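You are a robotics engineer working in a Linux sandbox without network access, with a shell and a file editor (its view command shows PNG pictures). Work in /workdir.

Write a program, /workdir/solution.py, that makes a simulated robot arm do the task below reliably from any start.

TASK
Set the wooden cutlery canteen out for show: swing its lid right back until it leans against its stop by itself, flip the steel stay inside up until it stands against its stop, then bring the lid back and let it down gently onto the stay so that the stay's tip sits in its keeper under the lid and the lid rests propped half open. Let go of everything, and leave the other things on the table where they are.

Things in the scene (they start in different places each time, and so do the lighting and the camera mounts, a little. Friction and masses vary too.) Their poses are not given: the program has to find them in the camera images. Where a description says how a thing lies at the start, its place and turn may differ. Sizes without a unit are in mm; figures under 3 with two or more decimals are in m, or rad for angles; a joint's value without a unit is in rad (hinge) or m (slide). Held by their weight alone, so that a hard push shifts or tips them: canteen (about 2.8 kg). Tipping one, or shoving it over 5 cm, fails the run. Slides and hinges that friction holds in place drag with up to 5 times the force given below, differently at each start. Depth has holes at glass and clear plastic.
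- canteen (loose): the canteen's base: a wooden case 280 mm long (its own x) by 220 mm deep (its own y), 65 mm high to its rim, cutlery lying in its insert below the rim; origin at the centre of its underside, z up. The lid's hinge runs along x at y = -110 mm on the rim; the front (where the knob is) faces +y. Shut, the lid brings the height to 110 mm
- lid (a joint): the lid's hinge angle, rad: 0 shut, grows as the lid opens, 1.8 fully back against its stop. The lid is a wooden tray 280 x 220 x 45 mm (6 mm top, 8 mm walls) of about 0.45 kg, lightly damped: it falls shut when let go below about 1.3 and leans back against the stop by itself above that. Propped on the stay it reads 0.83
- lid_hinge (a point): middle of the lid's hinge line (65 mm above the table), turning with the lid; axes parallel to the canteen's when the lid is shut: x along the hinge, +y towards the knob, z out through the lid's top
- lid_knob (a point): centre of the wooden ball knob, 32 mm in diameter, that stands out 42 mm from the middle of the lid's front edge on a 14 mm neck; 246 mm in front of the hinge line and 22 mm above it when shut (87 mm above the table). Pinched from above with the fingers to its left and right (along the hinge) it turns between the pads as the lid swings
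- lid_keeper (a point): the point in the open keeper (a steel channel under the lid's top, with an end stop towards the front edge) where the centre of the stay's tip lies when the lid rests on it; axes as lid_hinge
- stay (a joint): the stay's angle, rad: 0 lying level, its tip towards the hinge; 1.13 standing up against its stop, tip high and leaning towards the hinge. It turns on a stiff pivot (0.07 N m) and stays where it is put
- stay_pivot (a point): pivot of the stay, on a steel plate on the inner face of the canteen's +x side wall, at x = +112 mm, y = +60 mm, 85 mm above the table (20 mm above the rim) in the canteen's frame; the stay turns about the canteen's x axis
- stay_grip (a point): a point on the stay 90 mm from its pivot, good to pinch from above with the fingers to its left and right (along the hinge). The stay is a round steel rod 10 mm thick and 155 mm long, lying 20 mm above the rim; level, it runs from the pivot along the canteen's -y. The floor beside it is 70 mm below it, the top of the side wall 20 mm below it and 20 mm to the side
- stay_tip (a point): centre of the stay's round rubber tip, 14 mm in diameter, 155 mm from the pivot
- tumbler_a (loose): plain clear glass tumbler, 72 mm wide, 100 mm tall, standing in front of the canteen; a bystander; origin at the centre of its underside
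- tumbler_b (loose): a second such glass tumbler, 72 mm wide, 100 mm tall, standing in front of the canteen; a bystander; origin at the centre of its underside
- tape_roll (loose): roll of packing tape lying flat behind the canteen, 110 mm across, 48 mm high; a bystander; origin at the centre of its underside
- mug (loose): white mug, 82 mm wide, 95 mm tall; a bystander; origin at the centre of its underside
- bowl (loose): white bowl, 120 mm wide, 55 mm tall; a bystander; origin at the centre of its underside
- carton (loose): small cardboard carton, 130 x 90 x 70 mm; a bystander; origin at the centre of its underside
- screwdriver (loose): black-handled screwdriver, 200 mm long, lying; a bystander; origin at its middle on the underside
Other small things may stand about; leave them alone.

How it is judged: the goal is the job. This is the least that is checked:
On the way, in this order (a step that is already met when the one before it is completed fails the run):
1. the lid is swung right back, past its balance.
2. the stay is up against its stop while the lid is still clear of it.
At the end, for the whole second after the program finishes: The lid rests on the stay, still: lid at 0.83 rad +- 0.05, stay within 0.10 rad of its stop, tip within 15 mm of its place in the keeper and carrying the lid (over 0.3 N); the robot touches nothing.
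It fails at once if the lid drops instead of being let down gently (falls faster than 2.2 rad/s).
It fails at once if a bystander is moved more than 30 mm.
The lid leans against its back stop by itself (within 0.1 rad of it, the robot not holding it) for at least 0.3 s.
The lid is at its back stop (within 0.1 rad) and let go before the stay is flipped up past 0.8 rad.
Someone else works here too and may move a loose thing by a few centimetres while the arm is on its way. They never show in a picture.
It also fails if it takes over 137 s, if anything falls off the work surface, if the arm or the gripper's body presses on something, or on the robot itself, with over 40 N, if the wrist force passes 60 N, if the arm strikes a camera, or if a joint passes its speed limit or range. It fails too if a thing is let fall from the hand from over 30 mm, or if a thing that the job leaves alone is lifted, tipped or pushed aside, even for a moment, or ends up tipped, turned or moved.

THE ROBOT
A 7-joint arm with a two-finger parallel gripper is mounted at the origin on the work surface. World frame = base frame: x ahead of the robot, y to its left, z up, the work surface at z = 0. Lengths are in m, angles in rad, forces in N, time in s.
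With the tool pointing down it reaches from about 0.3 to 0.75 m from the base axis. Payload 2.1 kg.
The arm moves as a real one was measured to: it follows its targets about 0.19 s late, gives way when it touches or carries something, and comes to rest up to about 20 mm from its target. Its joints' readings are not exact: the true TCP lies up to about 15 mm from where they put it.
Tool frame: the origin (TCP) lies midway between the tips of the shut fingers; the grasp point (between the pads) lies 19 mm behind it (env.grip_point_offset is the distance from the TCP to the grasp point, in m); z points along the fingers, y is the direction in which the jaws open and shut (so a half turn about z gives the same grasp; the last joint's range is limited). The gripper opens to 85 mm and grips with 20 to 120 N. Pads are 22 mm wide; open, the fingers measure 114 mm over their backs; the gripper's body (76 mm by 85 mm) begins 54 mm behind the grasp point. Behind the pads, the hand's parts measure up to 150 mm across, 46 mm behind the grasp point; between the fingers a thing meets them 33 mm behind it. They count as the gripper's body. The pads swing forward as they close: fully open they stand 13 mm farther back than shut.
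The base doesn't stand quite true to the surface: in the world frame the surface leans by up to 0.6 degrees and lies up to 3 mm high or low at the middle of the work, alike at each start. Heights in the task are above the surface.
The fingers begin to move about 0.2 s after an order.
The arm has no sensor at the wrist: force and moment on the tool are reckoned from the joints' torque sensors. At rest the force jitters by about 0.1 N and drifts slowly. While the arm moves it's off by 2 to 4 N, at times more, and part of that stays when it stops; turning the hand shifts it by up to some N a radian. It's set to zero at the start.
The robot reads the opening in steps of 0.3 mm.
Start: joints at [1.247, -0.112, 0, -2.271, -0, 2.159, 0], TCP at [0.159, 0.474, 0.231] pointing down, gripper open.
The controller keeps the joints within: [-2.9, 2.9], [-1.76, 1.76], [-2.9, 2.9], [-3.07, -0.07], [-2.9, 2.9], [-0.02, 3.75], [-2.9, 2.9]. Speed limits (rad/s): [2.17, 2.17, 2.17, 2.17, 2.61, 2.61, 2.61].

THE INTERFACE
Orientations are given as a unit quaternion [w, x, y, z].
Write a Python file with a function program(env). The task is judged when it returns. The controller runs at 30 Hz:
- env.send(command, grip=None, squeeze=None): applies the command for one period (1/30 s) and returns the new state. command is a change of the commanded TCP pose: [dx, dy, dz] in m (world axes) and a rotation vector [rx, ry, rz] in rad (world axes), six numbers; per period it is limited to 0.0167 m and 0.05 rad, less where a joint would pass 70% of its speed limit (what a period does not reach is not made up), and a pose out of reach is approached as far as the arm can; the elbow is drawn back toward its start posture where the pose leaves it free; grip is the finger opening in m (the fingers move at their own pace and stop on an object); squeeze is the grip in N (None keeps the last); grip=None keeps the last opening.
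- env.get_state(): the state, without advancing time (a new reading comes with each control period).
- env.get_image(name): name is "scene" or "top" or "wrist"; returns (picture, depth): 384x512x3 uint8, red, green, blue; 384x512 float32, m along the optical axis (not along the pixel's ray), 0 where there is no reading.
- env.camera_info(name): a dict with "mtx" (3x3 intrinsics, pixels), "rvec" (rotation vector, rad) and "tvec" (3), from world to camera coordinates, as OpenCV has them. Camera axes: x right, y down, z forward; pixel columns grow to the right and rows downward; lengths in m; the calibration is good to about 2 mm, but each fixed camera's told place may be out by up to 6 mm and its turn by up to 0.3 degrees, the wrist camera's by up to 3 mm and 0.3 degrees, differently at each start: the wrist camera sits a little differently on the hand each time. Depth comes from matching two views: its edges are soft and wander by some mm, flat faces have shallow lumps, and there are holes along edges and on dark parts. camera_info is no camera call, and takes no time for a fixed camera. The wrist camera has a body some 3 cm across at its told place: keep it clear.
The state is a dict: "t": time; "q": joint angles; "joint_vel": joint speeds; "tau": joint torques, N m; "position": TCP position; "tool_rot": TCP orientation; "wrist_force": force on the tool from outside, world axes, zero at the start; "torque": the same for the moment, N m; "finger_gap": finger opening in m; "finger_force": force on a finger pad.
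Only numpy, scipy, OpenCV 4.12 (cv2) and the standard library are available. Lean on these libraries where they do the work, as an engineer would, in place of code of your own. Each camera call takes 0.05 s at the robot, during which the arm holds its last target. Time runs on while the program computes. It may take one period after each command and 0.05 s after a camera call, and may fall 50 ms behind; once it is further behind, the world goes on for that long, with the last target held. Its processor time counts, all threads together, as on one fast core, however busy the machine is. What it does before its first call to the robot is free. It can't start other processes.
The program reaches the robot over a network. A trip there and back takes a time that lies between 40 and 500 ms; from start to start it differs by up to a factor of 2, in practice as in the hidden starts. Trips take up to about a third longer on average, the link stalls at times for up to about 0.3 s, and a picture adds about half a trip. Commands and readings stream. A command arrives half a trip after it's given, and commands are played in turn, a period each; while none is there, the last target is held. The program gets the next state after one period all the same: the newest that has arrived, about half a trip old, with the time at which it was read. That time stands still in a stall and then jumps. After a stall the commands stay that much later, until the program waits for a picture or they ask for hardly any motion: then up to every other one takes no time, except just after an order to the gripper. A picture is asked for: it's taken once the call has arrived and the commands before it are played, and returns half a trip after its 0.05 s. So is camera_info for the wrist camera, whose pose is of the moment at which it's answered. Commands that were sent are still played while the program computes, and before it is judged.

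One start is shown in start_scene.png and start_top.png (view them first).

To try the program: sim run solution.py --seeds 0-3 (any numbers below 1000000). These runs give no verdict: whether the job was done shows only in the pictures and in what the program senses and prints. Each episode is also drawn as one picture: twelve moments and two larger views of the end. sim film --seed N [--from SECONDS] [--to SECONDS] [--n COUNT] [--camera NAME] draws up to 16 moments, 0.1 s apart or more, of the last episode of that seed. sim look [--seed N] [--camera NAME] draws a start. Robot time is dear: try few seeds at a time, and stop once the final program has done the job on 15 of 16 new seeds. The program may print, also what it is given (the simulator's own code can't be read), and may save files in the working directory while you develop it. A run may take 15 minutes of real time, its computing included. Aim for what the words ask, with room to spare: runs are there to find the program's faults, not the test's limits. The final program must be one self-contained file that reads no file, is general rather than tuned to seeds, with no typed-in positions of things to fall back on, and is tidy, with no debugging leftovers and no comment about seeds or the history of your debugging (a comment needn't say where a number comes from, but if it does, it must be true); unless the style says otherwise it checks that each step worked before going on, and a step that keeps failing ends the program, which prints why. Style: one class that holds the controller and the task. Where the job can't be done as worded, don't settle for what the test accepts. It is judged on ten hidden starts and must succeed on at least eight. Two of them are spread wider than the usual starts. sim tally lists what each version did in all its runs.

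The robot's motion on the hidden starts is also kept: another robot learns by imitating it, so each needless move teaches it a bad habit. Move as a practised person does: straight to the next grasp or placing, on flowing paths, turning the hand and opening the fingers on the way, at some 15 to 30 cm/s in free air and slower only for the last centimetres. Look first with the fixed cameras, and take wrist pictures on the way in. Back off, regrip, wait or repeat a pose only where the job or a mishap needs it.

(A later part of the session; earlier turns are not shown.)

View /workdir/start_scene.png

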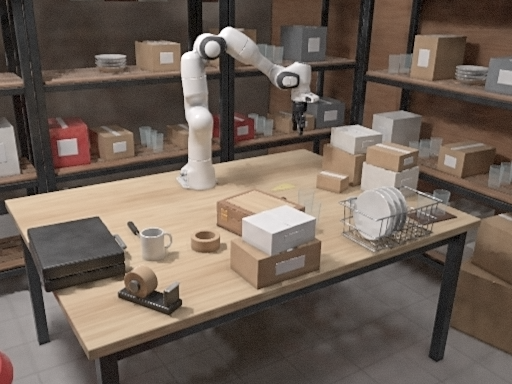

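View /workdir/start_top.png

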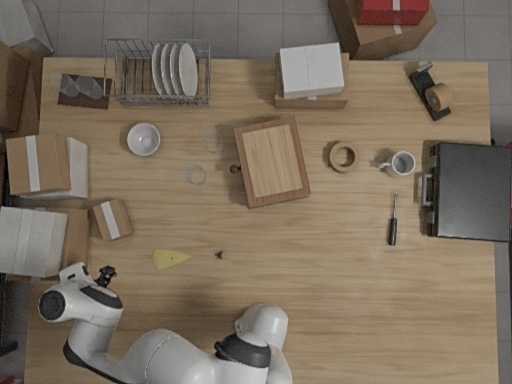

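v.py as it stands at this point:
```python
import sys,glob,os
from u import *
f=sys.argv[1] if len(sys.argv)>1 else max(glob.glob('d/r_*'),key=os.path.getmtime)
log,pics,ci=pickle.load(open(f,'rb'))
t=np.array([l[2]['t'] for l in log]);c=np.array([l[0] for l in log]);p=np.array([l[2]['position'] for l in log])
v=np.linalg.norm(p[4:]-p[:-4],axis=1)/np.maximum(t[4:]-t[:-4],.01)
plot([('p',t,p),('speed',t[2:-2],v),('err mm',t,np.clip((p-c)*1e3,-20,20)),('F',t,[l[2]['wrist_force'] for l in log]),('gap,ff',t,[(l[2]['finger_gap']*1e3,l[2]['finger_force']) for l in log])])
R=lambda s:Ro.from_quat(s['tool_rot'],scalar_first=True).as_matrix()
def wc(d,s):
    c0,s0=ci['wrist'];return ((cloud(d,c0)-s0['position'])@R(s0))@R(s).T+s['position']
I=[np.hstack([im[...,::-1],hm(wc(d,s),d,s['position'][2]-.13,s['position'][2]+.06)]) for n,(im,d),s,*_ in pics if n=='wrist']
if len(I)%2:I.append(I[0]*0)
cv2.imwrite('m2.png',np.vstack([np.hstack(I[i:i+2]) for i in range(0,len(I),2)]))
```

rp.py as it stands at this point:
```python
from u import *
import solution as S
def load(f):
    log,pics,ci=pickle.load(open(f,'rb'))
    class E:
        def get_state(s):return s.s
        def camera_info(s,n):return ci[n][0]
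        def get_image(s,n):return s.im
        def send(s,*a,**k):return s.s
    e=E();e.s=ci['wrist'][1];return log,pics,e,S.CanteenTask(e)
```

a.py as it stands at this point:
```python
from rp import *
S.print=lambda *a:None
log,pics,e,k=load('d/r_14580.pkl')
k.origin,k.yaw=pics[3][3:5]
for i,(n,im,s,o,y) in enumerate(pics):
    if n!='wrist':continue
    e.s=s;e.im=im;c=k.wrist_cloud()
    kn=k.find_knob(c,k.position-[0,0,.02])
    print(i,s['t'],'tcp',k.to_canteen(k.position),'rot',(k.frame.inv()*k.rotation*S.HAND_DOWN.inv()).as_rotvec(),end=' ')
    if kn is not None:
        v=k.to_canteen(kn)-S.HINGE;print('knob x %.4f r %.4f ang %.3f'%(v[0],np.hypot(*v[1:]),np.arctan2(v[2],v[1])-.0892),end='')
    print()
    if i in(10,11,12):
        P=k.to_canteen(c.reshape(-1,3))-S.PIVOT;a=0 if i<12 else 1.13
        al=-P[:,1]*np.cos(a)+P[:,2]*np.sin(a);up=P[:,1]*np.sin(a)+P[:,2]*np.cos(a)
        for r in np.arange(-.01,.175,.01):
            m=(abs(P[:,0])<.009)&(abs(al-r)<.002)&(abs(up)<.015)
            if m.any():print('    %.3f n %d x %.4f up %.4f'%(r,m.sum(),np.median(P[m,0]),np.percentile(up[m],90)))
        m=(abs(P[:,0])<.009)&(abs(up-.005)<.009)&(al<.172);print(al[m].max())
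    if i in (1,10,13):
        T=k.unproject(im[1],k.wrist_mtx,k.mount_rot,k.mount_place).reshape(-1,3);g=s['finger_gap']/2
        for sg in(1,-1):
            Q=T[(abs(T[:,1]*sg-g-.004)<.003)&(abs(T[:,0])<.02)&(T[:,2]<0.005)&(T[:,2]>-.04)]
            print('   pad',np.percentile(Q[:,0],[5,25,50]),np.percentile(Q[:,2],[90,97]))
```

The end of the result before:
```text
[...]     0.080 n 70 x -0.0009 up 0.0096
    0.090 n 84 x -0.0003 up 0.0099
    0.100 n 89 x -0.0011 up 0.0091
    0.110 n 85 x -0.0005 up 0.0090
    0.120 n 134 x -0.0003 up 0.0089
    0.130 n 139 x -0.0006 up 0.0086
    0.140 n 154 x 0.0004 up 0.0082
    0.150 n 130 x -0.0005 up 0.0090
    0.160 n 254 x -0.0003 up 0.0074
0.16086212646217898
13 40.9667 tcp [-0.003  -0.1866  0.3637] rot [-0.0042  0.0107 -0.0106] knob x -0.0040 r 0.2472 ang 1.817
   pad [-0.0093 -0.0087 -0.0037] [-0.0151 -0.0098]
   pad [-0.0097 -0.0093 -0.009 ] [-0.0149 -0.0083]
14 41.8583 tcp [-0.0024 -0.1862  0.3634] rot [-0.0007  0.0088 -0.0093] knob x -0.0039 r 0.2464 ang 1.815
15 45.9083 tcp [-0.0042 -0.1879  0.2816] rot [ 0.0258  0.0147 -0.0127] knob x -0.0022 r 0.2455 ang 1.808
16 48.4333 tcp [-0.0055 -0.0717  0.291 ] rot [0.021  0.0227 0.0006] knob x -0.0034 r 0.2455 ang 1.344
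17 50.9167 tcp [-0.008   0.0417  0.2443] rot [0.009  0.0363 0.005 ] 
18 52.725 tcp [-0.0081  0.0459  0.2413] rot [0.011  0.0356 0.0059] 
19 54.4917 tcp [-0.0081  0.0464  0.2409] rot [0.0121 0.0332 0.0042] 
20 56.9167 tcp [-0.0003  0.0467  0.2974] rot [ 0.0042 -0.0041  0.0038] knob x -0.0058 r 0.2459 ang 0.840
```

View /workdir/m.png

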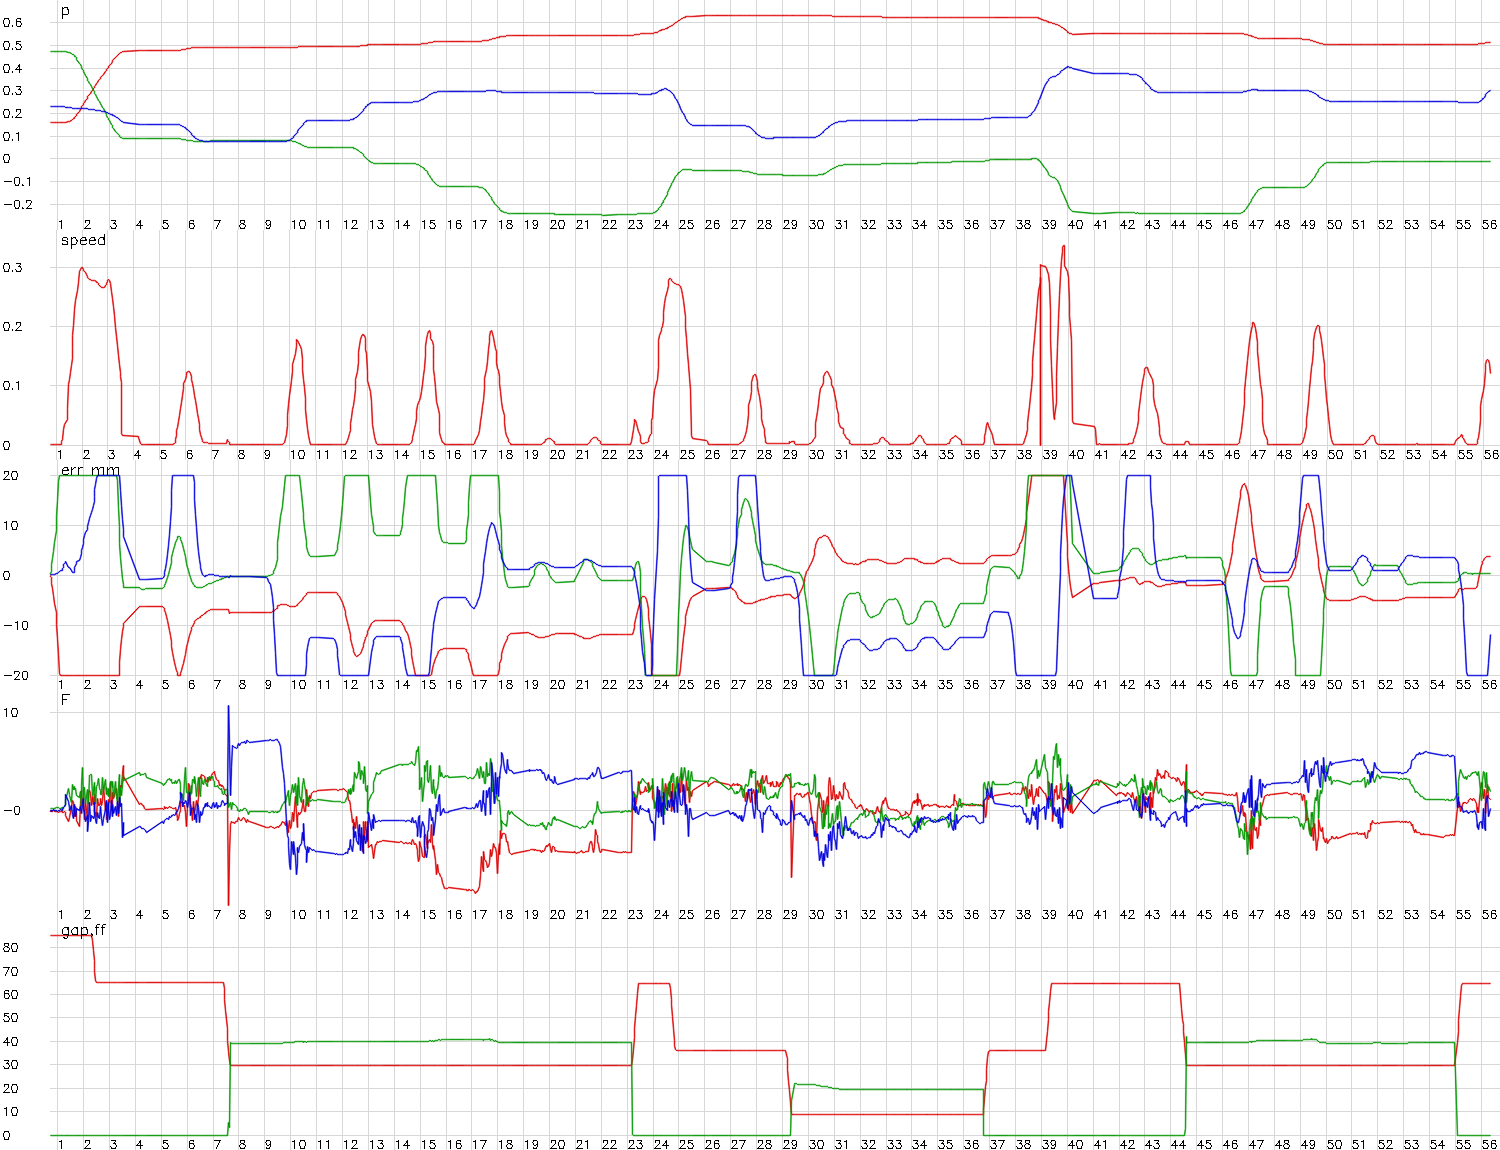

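```bash
cd /workdir; cat > solution.py <<'E'
"""Prop the lid of a cutlery canteen half open on its stay.

The top camera finds the canteen. On the way in to each grasp a wrist picture
measures the knob or the stay from close by, which cancels the error of the
arm's joint readings. Lid and stay are then carried along their arcs and laid
on their stops by the arm's own give. Units: m, rad, N, s.
"""
import cv2
import numpy as np
from scipy.interpolate import BPoly
from scipy.ndimage import uniform_filter1d
from scipy.optimize import least_squares
from scipy.spatial import cKDTree
from scipy.spatial.transform import Rotation, Slerp
from scipy.stats import siegelslopes

# The canteen, in its own frame.
CASE_SIZE = np.array([0.280, 0.220])
CASE_HEIGHT = 0.110
HINGE = np.array([0.0, -0.110, 0.065])
KNOB = np.array([0.0, 0.246, 0.022])        # from the hinge, lid shut
LID_EDGE = np.array([0.0, 0.220, 0.045])    # top front edge, likewise
KNOB_RADIUS = 0.016
LID_SHUT, LID_PROPPED, LID_BACK = 0.0, 0.83, 1.8
PIVOT = np.array([0.112, 0.060, 0.085])
STAY_LENGTH, STAY_RADIUS, TIP_RADIUS = 0.155, 0.005, 0.007
STAY_LEVEL, STAY_UP = 0.0, 1.13

# The grasps. A seat is where the thing's centre lies in the tool frame.
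KNOB_SEAT = np.array([-0.001, 0.0, -0.019])
STAY_SEAT = np.array([0.0, 0.0, -0.012])
KNOB_OPENING, STAY_OPENING = 0.060, 0.036
SQUEEZE = 30.0
STAY_GRIP = 0.095       # distance of the grasp from the pivot
HOVER = 0.075           # wrist pictures are taken this far above a grasp

# The hand's tilt toward the canteen's front at the start and end of each swing.
# A thing that turns between the pads also creeps across them, so the hand
# turns with it as far as there is room.
OPEN_TILT, STAY_TILT, PROP_TILT = (0.38, -0.75), (0.20, 0.85), (-0.50, 0.40)
# Each swing is aimed this far past its stop, since the arm lags and gives way.
OPEN_OVERRUN, STAY_OVERRUN, PROP_OVERRUN = 0.05, 0.28, 0.05

# The motion.
PERIOD = 1 / 30
FREE_SPEED, SWING_SPEED, NEAR_SPEED, TOUCH_SPEED = 0.28, 0.20, 0.15, 0.05
ACCELERATION = 0.7
TURN_SPEED = 0.9
SETTLE_TIME = 0.3
BUMP_FORCE = 22.0
TRIES = 3

UP = np.array([0.0, 0.0, 1.0])
HAND_DOWN = Rotation.from_matrix([[0, 1, 0], [1, 0, 0], [0, 0, -1]])


class CanteenTask:
    """The steps of the job, the perception and the controller."""

    def __init__(self, env):
        self.env = env
        self.state = env.get_state()
        self.target, self.target_rot = self.position, self.rotation
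        self.origin = self.yaw = None       # the canteen's pose, as the arm reads it
        self.wrist_mtx = self.mount_rot = self.mount_place = None
        self.trip = None                    # time to the robot and back

    # ------------------------------------------------------------ the job

    def run(self):
        self.find_canteen()
        self.read_wrist_mount()
        self.open_lid()
        self.raise_stay()
        self.prop_lid()

    def open_lid(self):
        self.grasp_knob(LID_SHUT, OPEN_TILT[0], leave=np.zeros(3))
        self.swing_lid(LID_SHUT, LID_BACK, OPEN_OVERRUN, OPEN_TILT[1])

    def raise_stay(self):
        angle, leave = STAY_LEVEL, self.frame.apply([0, 0.05, 0.11])
        for _ in range(TRIES):
            tilt = np.interp(angle, (STAY_LEVEL, STAY_UP), STAY_TILT)
            if angle < 0.1:
                self.approach(lambda: self.stay_point(STAY_LEVEL), self.find_stay,
                              tilt, STAY_SEAT, STAY_OPENING, leave, "stay")
            if self.close_in(self.stay_point(angle), tilt, STAY_SEAT) and self.pinch(2 * STAY_RADIUS):
                self.swing(self.stay_point, angle, STAY_UP, STAY_OVERRUN, STAY_TILT[1])
                self.release(STAY_OPENING)
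                angle = self.measure_stay(self.wrist_cloud())
                if angle > STAY_UP - 0.05:
                    return
            else:
                self.back_off(STAY_OPENING)
            leave = np.zeros(3)
        raise RuntimeError(f"the stay will not go up to its stop: it stands at {angle:.2f} rad")

    def prop_lid(self):
        self.grasp_knob(LID_BACK, PROP_TILT[0], leave=self.frame.apply([0, 0.05, 0.20]))
        self.swing_lid(LID_BACK, LID_PROPPED, PROP_OVERRUN, PROP_TILT[1])
        self.travel(self.target - HOVER * self.target_rot.apply(UP), self.target_rot)
        self.hold(SETTLE_TIME)
        knob = self.find_knob(self.wrist_cloud(), self.lid_point(LID_PROPPED))
        if knob is None:
            raise RuntimeError("the lid is not resting on the stay")
        _, y, z = self.to_canteen(knob) - HINGE
        angle = np.arctan2(z, y) - np.arctan2(KNOB[2], KNOB[1])
        if abs(angle - LID_PROPPED) > 0.05:
            raise RuntimeError(f"the lid rests at {angle:.2f} rad, so the stay is not in its keeper")
        print(f"Done: the lid rests on the stay at {angle:.2f} rad.")

    def grasp_knob(self, angle, tilt, leave):
        for _ in range(TRIES):
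            self.approach(lambda: self.lid_point(angle), lambda cloud: self.find_lid(cloud, angle),
                          tilt, KNOB_SEAT, KNOB_OPENING, leave, "knob")
            if self.close_in(self.lid_point(angle), tilt, KNOB_SEAT) and self.pinch(2 * KNOB_RADIUS):
                return
            self.back_off(KNOB_OPENING)
            leave = np.zeros(3)
        raise RuntimeError("the fingers keep missing the knob")

    def swing_lid(self, start, stop, overrun, tilt):
        """Carry the lid to where it rests; let go only once it is there."""
        arrived = self.swing(self.lid_point, start, stop, overrun, tilt)
        if not self.holds(2 * KNOB_RADIUS):
            raise RuntimeError("the knob slipped out of the fingers")
        if not arrived:
            raise RuntimeError(f"the lid is blocked on its way to {stop:.2f} rad")
        self.release(KNOB_OPENING)

    # ------------------------------------------------------------ geometry

    @property
    def frame(self):
        return Rotation.from_euler("z", self.yaw)

    def to_canteen(self, points):
        return (points - self.origin) @ self.frame.as_matrix()

    def lid_point(self, angle):
        return self.origin + self.frame.apply(HINGE + Rotation.from_euler("x", angle).apply(KNOB))

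    def stay_point(self, angle, along=STAY_GRIP):
        return self.origin + self.frame.apply(PIVOT + along * np.array([0, -np.cos(angle), np.sin(angle)]))

    def hand(self, tilt):
        """Jaws along the hinge, wrist camera on the hinge's side."""
        return self.frame * Rotation.from_euler("x", -tilt) * HAND_DOWN

    # ------------------------------------------------------------ perception

    @staticmethod
    def camera_pose(info):
        rot = Rotation.from_rotvec(np.ravel(info["rvec"])).inv()
        return rot, -rot.apply(np.ravel(info["tvec"]))

    @staticmethod
    def unproject(depth, mtx, rot, place):
        """A point for each pixel, NaN where there is no reading."""
        row, col = np.indices(depth.shape)
        z = np.where(depth > 0, depth, np.nan)
        rays = np.dstack([(col - mtx[0, 2]) / mtx[0, 0] * z, (row - mtx[1, 2]) / mtx[1, 1] * z, z])
        return rays @ rot.as_matrix().T + place

    @staticmethod
    def ridge(points, axis, score):
        """The point with the highest score in each 5 mm slice along an axis."""
        order = np.argsort(-score)
        _, first = np.unique(np.round(points[order, axis] / 0.005), return_index=True)
        return points[order[first]]

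    def read_wrist_mount(self):
        """Note where the wrist camera sits on the hand; the call also times the link."""
        asked = self.env.get_state()["t"]
        info = self.env.camera_info("wrist")
        self.state = self.env.get_state()
        self.trip = float(np.clip(self.state["t"] - asked, 0.04, 0.7))
        rot, place = self.camera_pose(info)
        self.wrist_mtx = info["mtx"]
        self.mount_rot = self.rotation.inv() * rot
        self.mount_place = self.rotation.inv().apply(place - self.position)

    def wrist_cloud(self):
        """What the wrist camera sees besides the hand, turned about the TCP until the table is level."""
        _, depth = self.env.get_image("wrist")
        self.state = self.env.get_state()
        cloud = self.unproject(depth, self.wrist_mtx, self.mount_rot, self.mount_place)
        x, y, z = cloud.transpose(2, 0, 1)
        half_gap = self.state["finger_gap"] / 2
        cloud[(abs(x) < 0.045) & (z < 0.008) & ((abs(y) > half_gap - 0.006) | (z < -0.06))] = np.nan
        cloud = cloud @ self.rotation.as_matrix().T

        sample = cloud[::6, ::6].reshape(-1, 3)
        local = abs(self.to_canteen(sample + self.position))
        table = sample[(local[:, 2] < 0.03) & (local[:, :2] > CASE_SIZE / 2 + 0.015).any(axis=1)]
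        if len(table) > 150:
            plane = least_squares(lambda p: table[:, :2] @ p[:2] + p[2] - table[:, 2],
                                  [0, 0, np.median(table[:, 2])], loss="cauchy", f_scale=0.002).x
            if np.hypot(*plane[:2]) < 0.08:
                cloud = cloud @ Rotation.from_rotvec([-plane[1], plane[0], 0]).as_matrix().T
        return cloud + self.position

    def find_canteen(self):
        """From above: a rectangle of the lid's size and height, with the knob at its front."""
        info = self.env.camera_info("top")
        disc = cv2.getStructuringElement(cv2.MORPH_ELLIPSE, (15, 15))
        for _ in range(TRIES):
            _, depth = self.env.get_image("top")
            cloud = self.unproject(depth, info["mtx"], *self.camera_pose(info))
            level = abs(cloud[..., 2] - CASE_HEIGHT) < 0.025
            mask = cv2.morphologyEx(np.uint8(level), cv2.MORPH_CLOSE, np.ones((3, 3), np.uint8))
            count, labels = cv2.connectedComponents(cv2.morphologyEx(mask, cv2.MORPH_OPEN, disc))
            raised = cloud[abs(cloud[..., 2] - (HINGE + KNOB)[2]) < 0.04, :2]
            found = []
            for label in range(1, count):
                centre, size, turn = cv2.minAreaRect(np.float32(cloud[level & (labels == label), :2]))
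                if np.abs(sorted(size, reverse=True) - CASE_SIZE).max() > 0.025:
                    continue
                turn = np.radians(turn + (90 if size[0] < size[1] else 0))
                for yaw in (turn, turn - np.pi):
                    knob = centre + Rotation.from_euler("z", yaw).apply(HINGE + KNOB)[:2]
                    found.append((np.sum(np.linalg.norm(raised - knob, axis=1) < KNOB_RADIUS), yaw, centre))
            if found and max(found)[0] >= 5:
                _, self.yaw, centre = max(found)
                self.origin = np.array([*centre, 0.0])
                return
        raise RuntimeError("the top camera shows no shut canteen")

    def find_knob(self, cloud, expected):
        """Centre of the knob-sized ball near the expected place, or None."""
        eye = self.position + self.rotation.apply(self.mount_place)
        grid = cloud[::2, ::2]
        inward = np.cross(np.gradient(grid, axis=1), np.gradient(grid, axis=0))
        near = (np.linalg.norm(grid - expected, axis=2) < 0.12) & (abs(grid[..., 2] - expected[2]) < 0.05)
        near &= np.isfinite(inward[..., 0])
        if near.sum() < 30:
            return None
        points, inward = grid[near], inward[near]
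        votes = points + KNOB_RADIUS * inward / np.linalg.norm(inward, axis=1, keepdims=True)
        support = cKDTree(votes).query_ball_point(votes, 0.004, return_length=True)
        for _ in range(5):
            centre = votes[support.argmax()]
            ball = points[np.linalg.norm(points - centre, axis=1) < KNOB_RADIUS + 0.006]
            fit = least_squares(lambda c: np.linalg.norm(ball - c, axis=1) - KNOB_RADIUS,
                                centre, loss="cauchy", f_scale=0.001)
            on_ball = abs(fit.fun) < 0.0015
            in_full_view = np.pi * (KNOB_RADIUS * self.wrist_mtx[0, 0] / 2 / np.linalg.norm(fit.x - eye)) ** 2
            if on_ball.sum() > 0.25 * in_full_view and on_ball.mean() > 0.7:
                return fit.x
            support[np.linalg.norm(votes - centre, axis=1) < KNOB_RADIUS] = 0
        return None

    def find_lid(self, cloud, angle):
        """Update the canteen's pose from the knob and the front edge of the lid at this angle."""
        knob = self.find_knob(cloud, self.lid_point(angle))
        if knob is None:
            return False
        edge = Rotation.from_euler("x", angle).apply(LID_EDGE - KNOB)
        points = (cloud.reshape(-1, 3) - knob) @ self.frame.as_matrix() - edge
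        x, y, z = abs(points).T
        points = points[(x > 0.025) & (x < 0.12) & (y < 0.04) & (z < 0.008)]
        outline = self.ridge(points, 0, np.cos(angle) * points[:, 1])
        if len(outline) >= 15:
            self.yaw += np.arctan(siegelslopes(outline[:, 1], outline[:, 0])[0])
        self.origin += knob - self.lid_point(angle)
        return True

    def find_stay(self, cloud):
        """Update the canteen's pose from the level stay: the long thin thing above the rim."""
        local = self.to_canteen(cloud) - PIVOT
        x, y, z = local.transpose(2, 0, 1)
        band = (abs(x) < 0.08) & (abs(y + STAY_LENGTH / 2) < 0.14) & (abs(z - 0.005) < 0.013)
        count, labels = cv2.connectedComponents(
            cv2.morphologyEx(np.uint8(band), cv2.MORPH_OPEN, np.ones((3, 3), np.uint8)))
        for label in range(1, count):
            points = local[labels == label]
            end = np.percentile(points[:, 1], 0.2)
            rod = points[(points[:, 1] > end + 0.035) & (points[:, 1] < end + 0.115)]
            crest = self.ridge(rod, 1, rod[:, 2])
            if len(crest) < 10:
                continue
            line = np.polyfit(rod[:, 1], rod[:, 0], 1)
            if np.std(rod[:, 0] - np.polyval(line, rod[:, 1])) > STAY_RADIUS or abs(line[0]) > 0.4:
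                continue
            seen = PIVOT + [np.polyval(line, end), end, np.median(crest[:, 2]) - STAY_RADIUS]
            seen = self.origin + self.frame.apply(seen)
            self.yaw -= np.arctan(line[0])
            self.origin += seen - self.stay_point(STAY_LEVEL, STAY_LENGTH + TIP_RADIUS)
            return True
        return False

    def measure_stay(self, cloud):
        """The angle of the stay, which stands between the open fingers."""
        points = self.to_canteen(cloud.reshape(-1, 3)) - PIVOT
        x, y, z = points.T
        middle = (self.to_canteen(self.position) - PIVOT)[0]
        rod = points[(abs(x - middle) < 0.012) & (z > -0.005) & (abs(np.hypot(y, z) - 0.085) < 0.05)]
        if len(rod) < 100:
            raise RuntimeError("the stay is out of sight after its swing")
        rod = rod[abs(rod[:, 0] - np.median(rod[:, 0])) < STAY_RADIUS]
        dy, dz = cv2.fitLine(np.float32(1000 * rod[:, 1:]), cv2.DIST_HUBER, 0, 0.01, 0.001)[:2, 0]
        return float(np.arctan2(abs(dz), abs(dy)))

    # ------------------------------------------------------------ skills

    def approach(self, point, find, tilt, seat, opening, leave, name):
        """Come in above a grasp and measure it; follow the thing if it has been moved far."""
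        arrive, seen = 0.07 * UP, False
        for _ in range(TRIES):
            expected, rot = point(), self.hand(tilt)
            above = expected - rot.apply(seat) + HOVER * UP
            if np.linalg.norm(above - self.target) < 0.1:
                leave = arrive = np.zeros(3)
            if not self.travel(above, rot, leave, arrive, opening=opening):
                raise RuntimeError(f"the hand met something on its way to the {name}")
            self.hold(SETTLE_TIME)
            seen = find(self.wrist_cloud())
            if seen and np.linalg.norm(point() - expected) < 0.055:
                break
        if not seen:
            raise RuntimeError(f"the wrist camera does not find the {name}")

    def close_in(self, point, tilt, seat):
        """Bring the point to its seat between the fingers, making up for where the arm comes to rest."""
        rot = self.hand(tilt)
        goal = point - rot.apply(seat)

        def within(tolerance):
            return np.all(abs(rot.inv().apply(goal - self.position)) < tolerance)

        across = (goal - self.position) * [1, 1, 0]
        height = (self.target - goal) * UP
        if not self.travel(self.target + across - height, rot, 0.6 * across, 0.8 * height, NEAR_SPEED):
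            return False
        for _ in range(TRIES):
            if self.wait_for(lambda: within([0.003, 0.005, 0.004])):
                return True
            if not self.travel(self.target + goal - self.position, rot, speed=TOUCH_SPEED):
                return False
        return self.wait_for(lambda: within(0.005))

    def holds(self, width):
        return self.state["finger_force"] > SQUEEZE / 3 and abs(self.state["finger_gap"] - width) < 0.004

    def pinch(self, width):
        self.command(self.target, self.target_rot, grip=0.0)
        return self.wait_for(lambda: self.holds(width), patience=1.0)

    def release(self, opening):
        free = min(self.state["finger_gap"] + 0.004, opening - 0.004)
        self.command(self.target, self.target_rot, grip=opening)
        if not self.wait_for(lambda: self.state["finger_gap"] > free, patience=1.5):
            raise RuntimeError("the fingers do not open")

    def back_off(self, opening):
        self.release(opening)
        self.travel(self.position + HOVER * UP, self.target_rot, force_limit=np.inf)

    def swing(self, point_at, start, stop, overrun, tilt):
        """Carry the held point along its arc onto a stop. True if the hand gets there."""
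        rot = self.hand(tilt)
        aim = stop + np.sign(stop - start) * overrun
        share = np.linspace(0, 1, 100)
        arc = np.array([point_at(angle) for angle in start + share * (aim - start)])
        seat = self.target_rot.inv().apply(arc[0] - self.position)
        path = arc - Slerp([0, 1], Rotation.concatenate([self.target_rot, rot]))(share).apply(seat)
        path += np.outer(np.clip(1 - 3 * share, 0, 1), self.target - self.position)
        beyond = arc[-1] - point_at(stop)
        if not self.follow(path, rot, SWING_SPEED, slow_end=np.linalg.norm(beyond) + 0.008,
                           yield_axis=self.frame.apply([1, 0, 0])):
            return False
        end, ahead = point_at(stop) - rot.apply(seat), beyond / np.linalg.norm(beyond)
        self.hold(SETTLE_TIME / 2)
        return self.wait_for(lambda: (end - self.position) @ ahead < 0.015)

    # ------------------------------------------------------------ control

    @property
    def position(self):
        return np.array(self.state["position"])

    @property
    def rotation(self):
        return Rotation.from_quat(np.roll(self.state["tool_rot"], -1))

    def command(self, place, rot, grip=None):
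        change = np.r_[place - self.target, (rot * self.target_rot.inv()).as_rotvec()]
        self.state = self.env.send(change, grip=grip, squeeze=None if grip is None else SQUEEZE)
        self.target, self.target_rot = place, rot

    def hold(self, seconds):
        for _ in range(round(seconds / PERIOD)):
            self.command(self.target, self.target_rot)

    def wait_for(self, condition, patience=SETTLE_TIME):
        """Hold until the condition is met. False if the robot comes to rest without meeting it."""
        due = self.state["t"] + self.trip + patience
        while not condition():
            moving = np.abs(self.state["joint_vel"]).max() > 0.03
            if self.state["t"] > due + (1.0 if moving else 0.0):
                return False
            self.hold(PERIOD)
        return True

    def travel(self, goal, rot, leave=0.0, arrive=0.0, speed=FREE_SPEED, **options):
        """One curve to the goal, setting out along `leave` and coming in from `arrive`."""
        knots = np.array([self.target, self.target + leave, goal + arrive, goal])
        path = BPoly(knots[:, None], [0, 1])(np.linspace(0, 1, 200))
        return self.follow(path, rot, speed, turned_by=0.9, **options)

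    def follow(self, path, rot, speed, turned_by=1.0, slow_end=0.0, yield_axis=None, opening=None,
               force_limit=BUMP_FORCE):
        """Run smoothly along a path, turning the hand and setting the fingers on the way.

        Along `yield_axis` the target drifts to where a held thing leads the hand.
        Returns False, at once, if the force on the hand passes the limit.
        """
        steps = np.linalg.norm(np.diff(path, axis=0), axis=1) + 1e-9
        done = np.r_[0, np.cumsum(steps)]
        length, left = done[-1], done[-1] - done
        turn = max((rot * self.target_rot.inv()).magnitude(), 1e-9)
        pace = np.sqrt(2 * ACCELERATION * np.minimum(done, left))
        pace = np.minimum(pace, np.sqrt(TOUCH_SPEED ** 2 + 2 * ACCELERATION * np.maximum(left - slow_end, 0)))
        pace = np.minimum(pace, min(speed, TURN_SPEED * turned_by * length / turn))
        times = np.r_[0, np.cumsum(2 * steps / (pace[1:] + pace[:-1]))]
        ticks = np.arange(-3, times[-1] / PERIOD + 6) * PERIOD
        plan = np.column_stack([path, np.minimum(done / length / turned_by, 1)])
        plan = np.column_stack([np.interp(ticks, times, column) for column in plan.T])
        turning = Slerp([0, 1], Rotation.concatenate([self.target_rot, rot]))
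        drift = np.zeros(3)
        for *place, turned in uniform_filter1d(plan, 11, axis=0, mode="nearest"):
            if yield_axis is not None:
                drift += 2 * PERIOD * ((self.position - self.target) @ yield_axis) * yield_axis
            grip = None
            if turned > 0.4:
                grip, opening = opening, None
            self.command(place + drift, turning(np.clip(turned, 0, 1)), grip)
            if np.linalg.norm(self.state["wrist_force"]) > force_limit:
                return False
        return True


def program(env):
    try:
        CanteenTask(env).run()
    except RuntimeError as reason:
        print(f"Stopped: {reason}.")
E
cat >> harness.txt <<'E'
def _wrap(n,f):
    g=getattr(CanteenTask,n)
    def h(s,*a,**k):
        o,y=s.origin.copy(),s.yaw;r=g(s,*a,**k);print('%5.1f'%s.state['t'],n,r,f(s,o,y,a));return r
    setattr(CanteenTask,n,h)
def _sh(s,o,y,a):
    p=(lambda:s.lid_point(a[1])) if len(a)>1 else (lambda:s.stay_point(0))
    n=p();keep=s.origin,s.yaw;s.origin,s.yaw=o,y;m=p();s.origin,s.yaw=keep
    return s.frame.inv().apply(n-m),round(float(s.yaw-y),3)
_wrap('find_lid',_sh);_wrap('find_stay',_sh);_wrap('measure_stay',lambda *a:'')
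_ci=CanteenTask.close_in
def _c(s,*a): s._a=a;return _ci(s,*a)
CanteenTask.close_in=_c
_wrap('pinch',lambda s,o,y,a:(s.rotation.inv().apply(s._a[0]-s.position),s.state['finger_gap']))
_tr=CanteenTask.travel
def _t(s,g,*a,**k):
    if k.get('speed')==TOUCH_SPEED:print('      nudge',g-s.target)
    return _tr(s,g,*a,**k)
CanteenTask.travel=_t
E
cat > extra.txt <<'E'
_rel=CanteenTask.release
def _lid(s):
    s.hold(.4);c=s.wrist_cloud();P=s.to_canteen(c.reshape(-1,3))-HINGE
    a=LID_BACK if s.to_canteen(s.position)[1]<-.1 else LID_PROPPED
    Q=Rotation.from_euler('x',-a).apply(P[np.isfinite(P[:,0])]);Q=Q[(abs(Q[:,0])<.09)&(Q[:,1]>.045)&(Q[:,1]<.175)&(abs(Q[:,2]-.045)<.025)]
    return round(float(a+np.linalg.lstsq(np.c_[Q[:,:2],np.ones(len(Q))],Q[:,2])[0][1]),3),s.frame.inv().apply(s.state['wrist_force'])
def _release(s,o):
    if o==KNOB_OPENING and s.holds(.032):
        b=_lid(s);p=s.position
        k=s.unproject(s.env.pics[-1][1][1],s.wrist_mtx,s.mount_rot,s.mount_place).reshape(-1,3)
        k=k[(abs(k[:,1])<.009)&(abs(k[:,0])<.028)&(k[:,2]<-.015)&(k[:,2]>-.045)]
        c=least_squares(lambda c:np.linalg.norm(k-c,axis=1)-.016,[0,0,-.015],loss='cauchy',f_scale=.001).x
        _rel(s,o);print('      lid before',b,'after',_lid(s),'inhand',c,'spring',s.position-p)
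    else:
        s.hold(.8);print('      force',s.frame.inv().apply(s.state['wrist_force']),s.frame.inv().apply(s.target-s.position));_rel(s,o)
CanteenTask.release=_release
E
cat solution.py harness.txt extra.txt > dev.py; sim run dev.py --seeds 2-4; python3 v.py
```

View /workdir/m.png

```text
seed 2: ran (46.08 s, 0.12 s of it while the program computed)
  peaks (forces smoothed over 0.04 s; joint_speed as a share of its limit): {'wrist_N': 9.32, 'joint_speed': 0.41}
  printed:
      4.7 find_lid True (array([-0.001 , -0.0031,  0.0126]), 0.025)
      7.3 pinch True (array([-0.0022, -0.0019, -0.0203]), 0.030184)
          lid before (1.79, array([-1.4512, -2.3905,  0.4643])) after (1.787, array([ 0.8216, -1.9156, -1.4561])) inhand [ 0.0015 -0.0008 -0.0194] spring [0.0029 0.0019 0.0023]
     17.2 find_stay True (array([-0.003 , -0.0086,  0.0022]), -0.03)
     19.6 pinch True (array([ 0.0017, -0.002 , -0.0146]), 0.009261)
          force [-0.7595 -3.5651 -5.9407] [0.0061 0.0057 0.0173]
     24.1 measure_stay 0.92629474401474 
     26.4 pinch True (array([-0.0002,  0.0057, -0.0147]), 0.008575)
          force [-0.5044 -6.8503  1.1273] [0.0038 0.0105 0.0024]
     30.1 measure_stay 1.1430227756500244 
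     33.8 find_lid True (array([ 0.0182,  0.0181, -0.0079]), 0.161)
     36.5 pinch True (array([-0.0018,  0.0003, -0.0214]), 0.030184)
          lid before (0.821, array([-0.284 , -3.7987,  6.5841])) after (0.823, array([-0.5275, -0.3545,  0.2815])) inhand [ 0.     -0.0008 -0.0208] spring [-0.0028  0.0022 -0.015 ]
    Done: the lid rests on the stay at 0.82 rad.
    d/r_18175.pkl trip 0.5 pose [0.5202 0.0595 0.0068] -0.03280601155288501 t 44.4333
seed 3: stopped at 23.03 s: the arm or the gripper's body pressed on something with over 40 N (gripper body on stay_c0) (23.03 s, 0.06 s of it while the program computed)
  peaks (forces smoothed over 0.04 s; joint_speed as a share of its limit): {'wrist_N': 13.27, 'joint_speed': 0.65}
  printed:
      4.4 find_lid True (array([0.0095, 0.0013, 0.0111]), -0.004)
      6.6 pinch True (array([ 0.0002, -0.0007, -0.0208]), 0.030527)
          lid before (1.7, array([ 0.1431, -1.5928, -1.0818])) after (1.779, array([-1.3744, -0.068 , -3.2364])) inhand [ 0.0027 -0.0002 -0.0198] spring [-0.0012 -0.0011 -0.0021]
     14.9 find_stay True (array([-0.0055, -0.009 ,  0.0036]), -0.005)
     17.2 pinch True (array([-0.0009, -0.    , -0.0175]), 0.009261)
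          force [ 0.2598 -4.7186 -8.2864] [ 0.0024 -0.0153  0.0172]
     21.1 measure_stay 0.9122297167778015 
seed 4: ran (43.93 s, 0.11 s of it while the program computed)
  peaks (forces smoothed over 0.04 s; joint_speed as a share of its limit): {'wrist_N': 9.41, 'joint_speed': 0.39}
  printed:
      4.8 find_lid True (array([ 0.0141, -0.0028,  0.0093]), 0.016)
      7.1 pinch True (array([-0.0006, -0.0003, -0.0205]), 0.030527)
          lid before (1.791, array([-2.4925,  3.3388, -1.915 ])) after (1.786, array([ 1.1503,  2.6873, -0.6471])) inhand [ 0.0014 -0.0005 -0.0202] spring [0.0028 0.0006 0.0053]
     15.9 find_stay True (array([-0.0035, -0.0095,  0.0029]), -0.023)
     18.2 pinch True (array([ 0.0017, -0.0015, -0.0155]), 0.008575)
          force [ 0.496  -0.2326 -1.8637] [0.0042 0.0051 0.0104]
     22.3 measure_stay 0.9937916994094849 
     24.2 pinch True (array([-0.0015,  0.0028, -0.0157]), 0.008575)
          force [ 2.2107 -0.0757  2.3433] [0.0036 0.0068 0.004 ]
     27.6 measure_stay 1.1413319110870361 
     30.9 find_lid True (array([ 0.0185,  0.0199, -0.0101]), 0.155)
          nudge [-0.0023 -0.0036  0.0004]
     35.4 pinch True (array([-0.0002, -0.0011, -0.0189]), 0.030527)
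          lid before (0.819, array([ 3.6148, -3.173 ,  9.1608])) after (0.822, array([0.6662, 2.0266, 2.4719])) inhand [ 0.001  -0.0005 -0.0184] spring [-0.0028  0.0063 -0.017 ]
    Done: the lid rests on the stay at 0.83 rad.
    d/r_2615.pkl trip 0.4 pose [ 0.539 -0.068  0.002] -0.11537789090337522 t 42.4083
seed 2 drawn, picture: /workdir/pics/film_8_2.png
seed 3 drawn, picture: /workdir/pics/film_8_3.png
seed 4 drawn, picture: /workdir/pics/film_8_4.png
3 run
```

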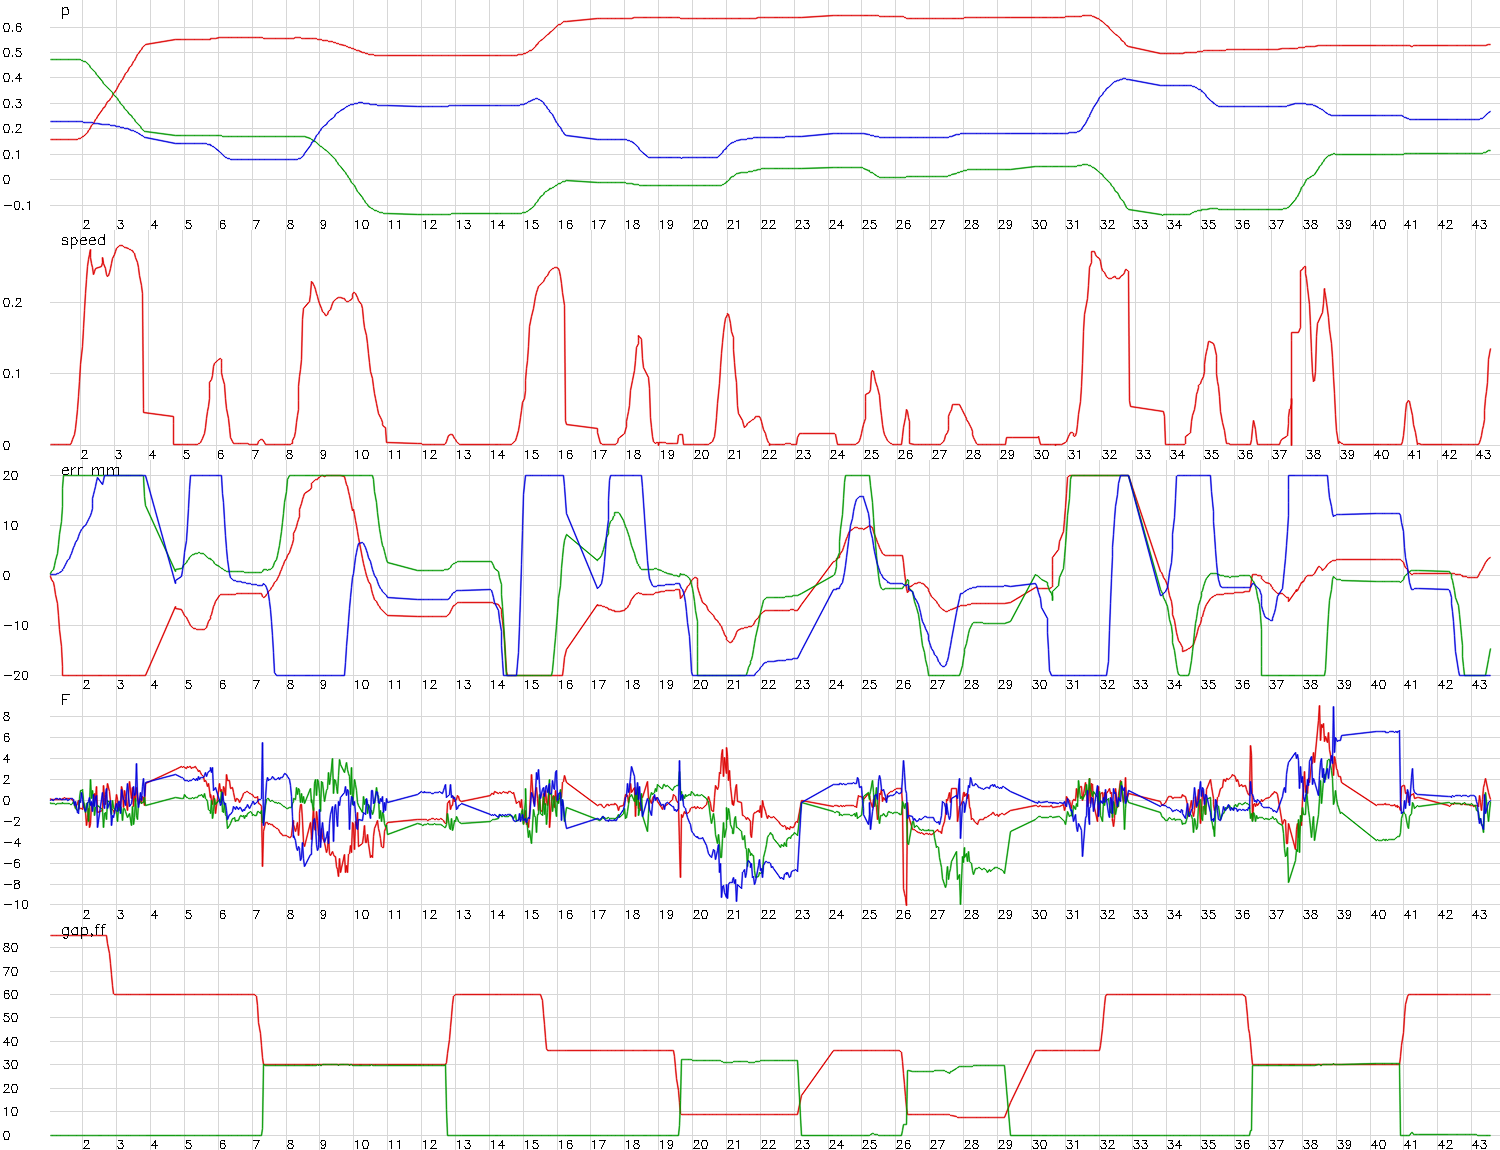

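```bash
cd /workdir; ls -t d; cat > a.py <<'E'
from rp import *
import glob,os
out=[]
for f in sorted(glob.glob('d/r_*'),key=os.path.getmtime)[-3:]:
  log,pics,e,k=load(f);k.read_wrist_mount();print(f,len(pics))
  if len(pics)>15:continue
  row=[]
  for i,(n,im,s,o,y) in enumerate(pics):
    if n!='wrist':continue
    k.origin,k.yaw=pics[5][3:5];e.s=s;e.im=im;c=k.wrist_cloud()
    print(i,s['t'],'tcp',k.to_canteen(k.position),'rot',(k.frame.inv()*k.rotation*S.HAND_DOWN.inv()).as_rotvec(),s['q'])
    if i in(4,5,6):
        P=k.to_canteen(c.reshape(-1,3));P=P[abs(P[:,0]-k.to_canteen(k.position)[0])<.014]
        I=np.zeros((384,512,3),np.uint8);px=lambda p:(int(280+p[1]*1400),int(370-p[2]*1400))
        for p in P:cv2.circle(I,px(p),0,(255,255,255))
        for a in(0,1.13):cv2.line(I,px(S.PIVOT),px(k.to_canteen(k.stay_point(a,.155))),(0,0,255))
        cv2.line(I,px(k.to_canteen(k.position)),px(k.to_canteen(k.position-k.rotation.apply([0,0,.05]))),(0,255,0))
        row.append(np.vstack([im[0][...,::-1],I]))
  if len(row)==3:out.append(np.hstack(row))
cv2.imwrite('m.png',np.vstack(out))
E
python3 a.py; sim film --seed 3 --camera top --from 6 --to 23 --n 16
```

View /workdir/m.png

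```text
r_18175.pkl
r_2615.pkl
r_14580.pkl
id.pkl
p_1817.pkl
p_1458.pkl
d/r_14580.pkl 21
d/r_2615.pkl 11
1 4.775 tcp [-0.0212  0.1401  0.1297] rot [-0.373   0.0123 -0.0096] [ 0.5148  0.3418 -0.3189 -1.9414 -0.2489  2.067  -0.9468]
2 11.4667 tcp [-0.0126 -0.1735  0.2727] rot [0.7609 0.0249 0.0091] [-0.6575  0.279  -0.1465 -1.7292  0.6579  1.53   -2.2547]
3 13.1417 tcp [-0.01   -0.1722  0.278 ] rot [0.7722 0.0133 0.026 ] [-0.752   0.2792 -0.0409 -1.7191  0.6467  1.5317 -2.2547]
4 15.9333 tcp [ 0.1088 -0.0259  0.1428] rot [-0.1865  0.0167  0.0213] [-0.2052  0.4682  0.0546 -1.6854 -0.2425  2.1036 -1.3494]
5 22.3083 tcp [0.1087 0.0317 0.1675] rot [-0.8401 -0.0056  0.0101] [ 0.3569  0.7208 -0.2884 -1.3891 -0.5886  1.7106 -1.0066]
6 27.575 tcp [0.1062 0.0351 0.1645] rot [-0.8295  0.002   0.0115] [ 0.3858  0.7264 -0.3252 -1.3924 -0.5527  1.7196 -1.0208]
7 30.85 tcp [-0.0013 -0.177   0.3559] rot [ 0.4989  0.0202 -0.0068] [-0.4601  0.1651 -0.2645 -1.613   0.4788  1.5227 -2.0579]
8 38.825 tcp [-0.0081  0.0595  0.2404] rot [-0.3869 -0.0549  0.159 ] [-0.1087  0.0721  0.2204 -2.0192 -0.4404  1.9856 -1.1492]
9 40.475 tcp [-0.0126  0.0648  0.2234] rot [-0.3968 -0.0307  0.1622] [-0.0206  0.1017  0.1444 -2.0204 -0.4403  1.9854 -1.1342]
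10 42.4083 tcp [-0.0135  0.0929  0.2905] rot [-0.4011 -0.0459  0.1445] [ 0.0788  0.0727  0.1035 -1.8849 -0.4098  1.8239 -1.1342]
d/r_18175.pkl 11
1 4.7167 tcp [-0.0073  0.1377  0.1275] rot [-0.3743  0.0129 -0.0121] [ 0.6714  0.4033 -0.269  -1.8345 -0.2104  1.9868 -0.8457]
2 11.8583 tcp [-0.0104 -0.1791  0.275 ] rot [0.7406 0.0306 0.0158] [-0.3208  0.0727 -0.2908 -1.9941  0.6686  1.6461 -2.2069]
3 14.0083 tcp [-0.0078 -0.1767  0.2773] rot [0.7471 0.0266 0.0241] [-0.4408  0.0745 -0.1645 -1.987   0.6687  1.6461 -2.2068]
4 17.1583 tcp [ 0.1087 -0.0273  0.1433] rot [-0.1879  0.0168  0.0288] [-0.0012  0.3986  0.0572 -1.781  -0.2344  2.1065 -1.2267]
5 24.125 tcp [0.1115 0.0329 0.1675] rot [-0.8388 -0.0111  0.006 ] [ 0.5464  0.7474 -0.2707 -1.3228 -0.5382  1.5998 -0.935 ]
6 30.125 tcp [0.1034 0.0334 0.1676] rot [-0.8379  0.0036  0.0108] [ 0.5771  0.7365 -0.3045 -1.3472 -0.5119  1.6018 -0.9472]
7 33.8083 tcp [ 0.0013 -0.18    0.3543] rot [ 0.4843  0.0245 -0.011 ] [-0.115  -0.0442 -0.3816 -1.8699  0.4387  1.6449 -1.935 ]
8 40.15 tcp [-0.0146  0.0603  0.2376] rot [-0.3796 -0.0536  0.1645] [ 0.1515  0.0656  0.2047 -2.0153 -0.4009  1.9231 -1.0176]
9 42.275 tcp [-0.0178  0.0619  0.2226] rot [-0.394  -0.0321  0.1669] [ 0.2413  0.0939  0.1208 -2.0149 -0.4009  1.923  -1.0089]
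10 44.4333 tcp [-0.0181  0.0905  0.2902] rot [-0.3992 -0.0479  0.1535] [ 0.3307  0.0829  0.0879 -1.8558 -0.3799  1.7548 -1.0089]
picture: /workdir/pics/part_0_3.png
```

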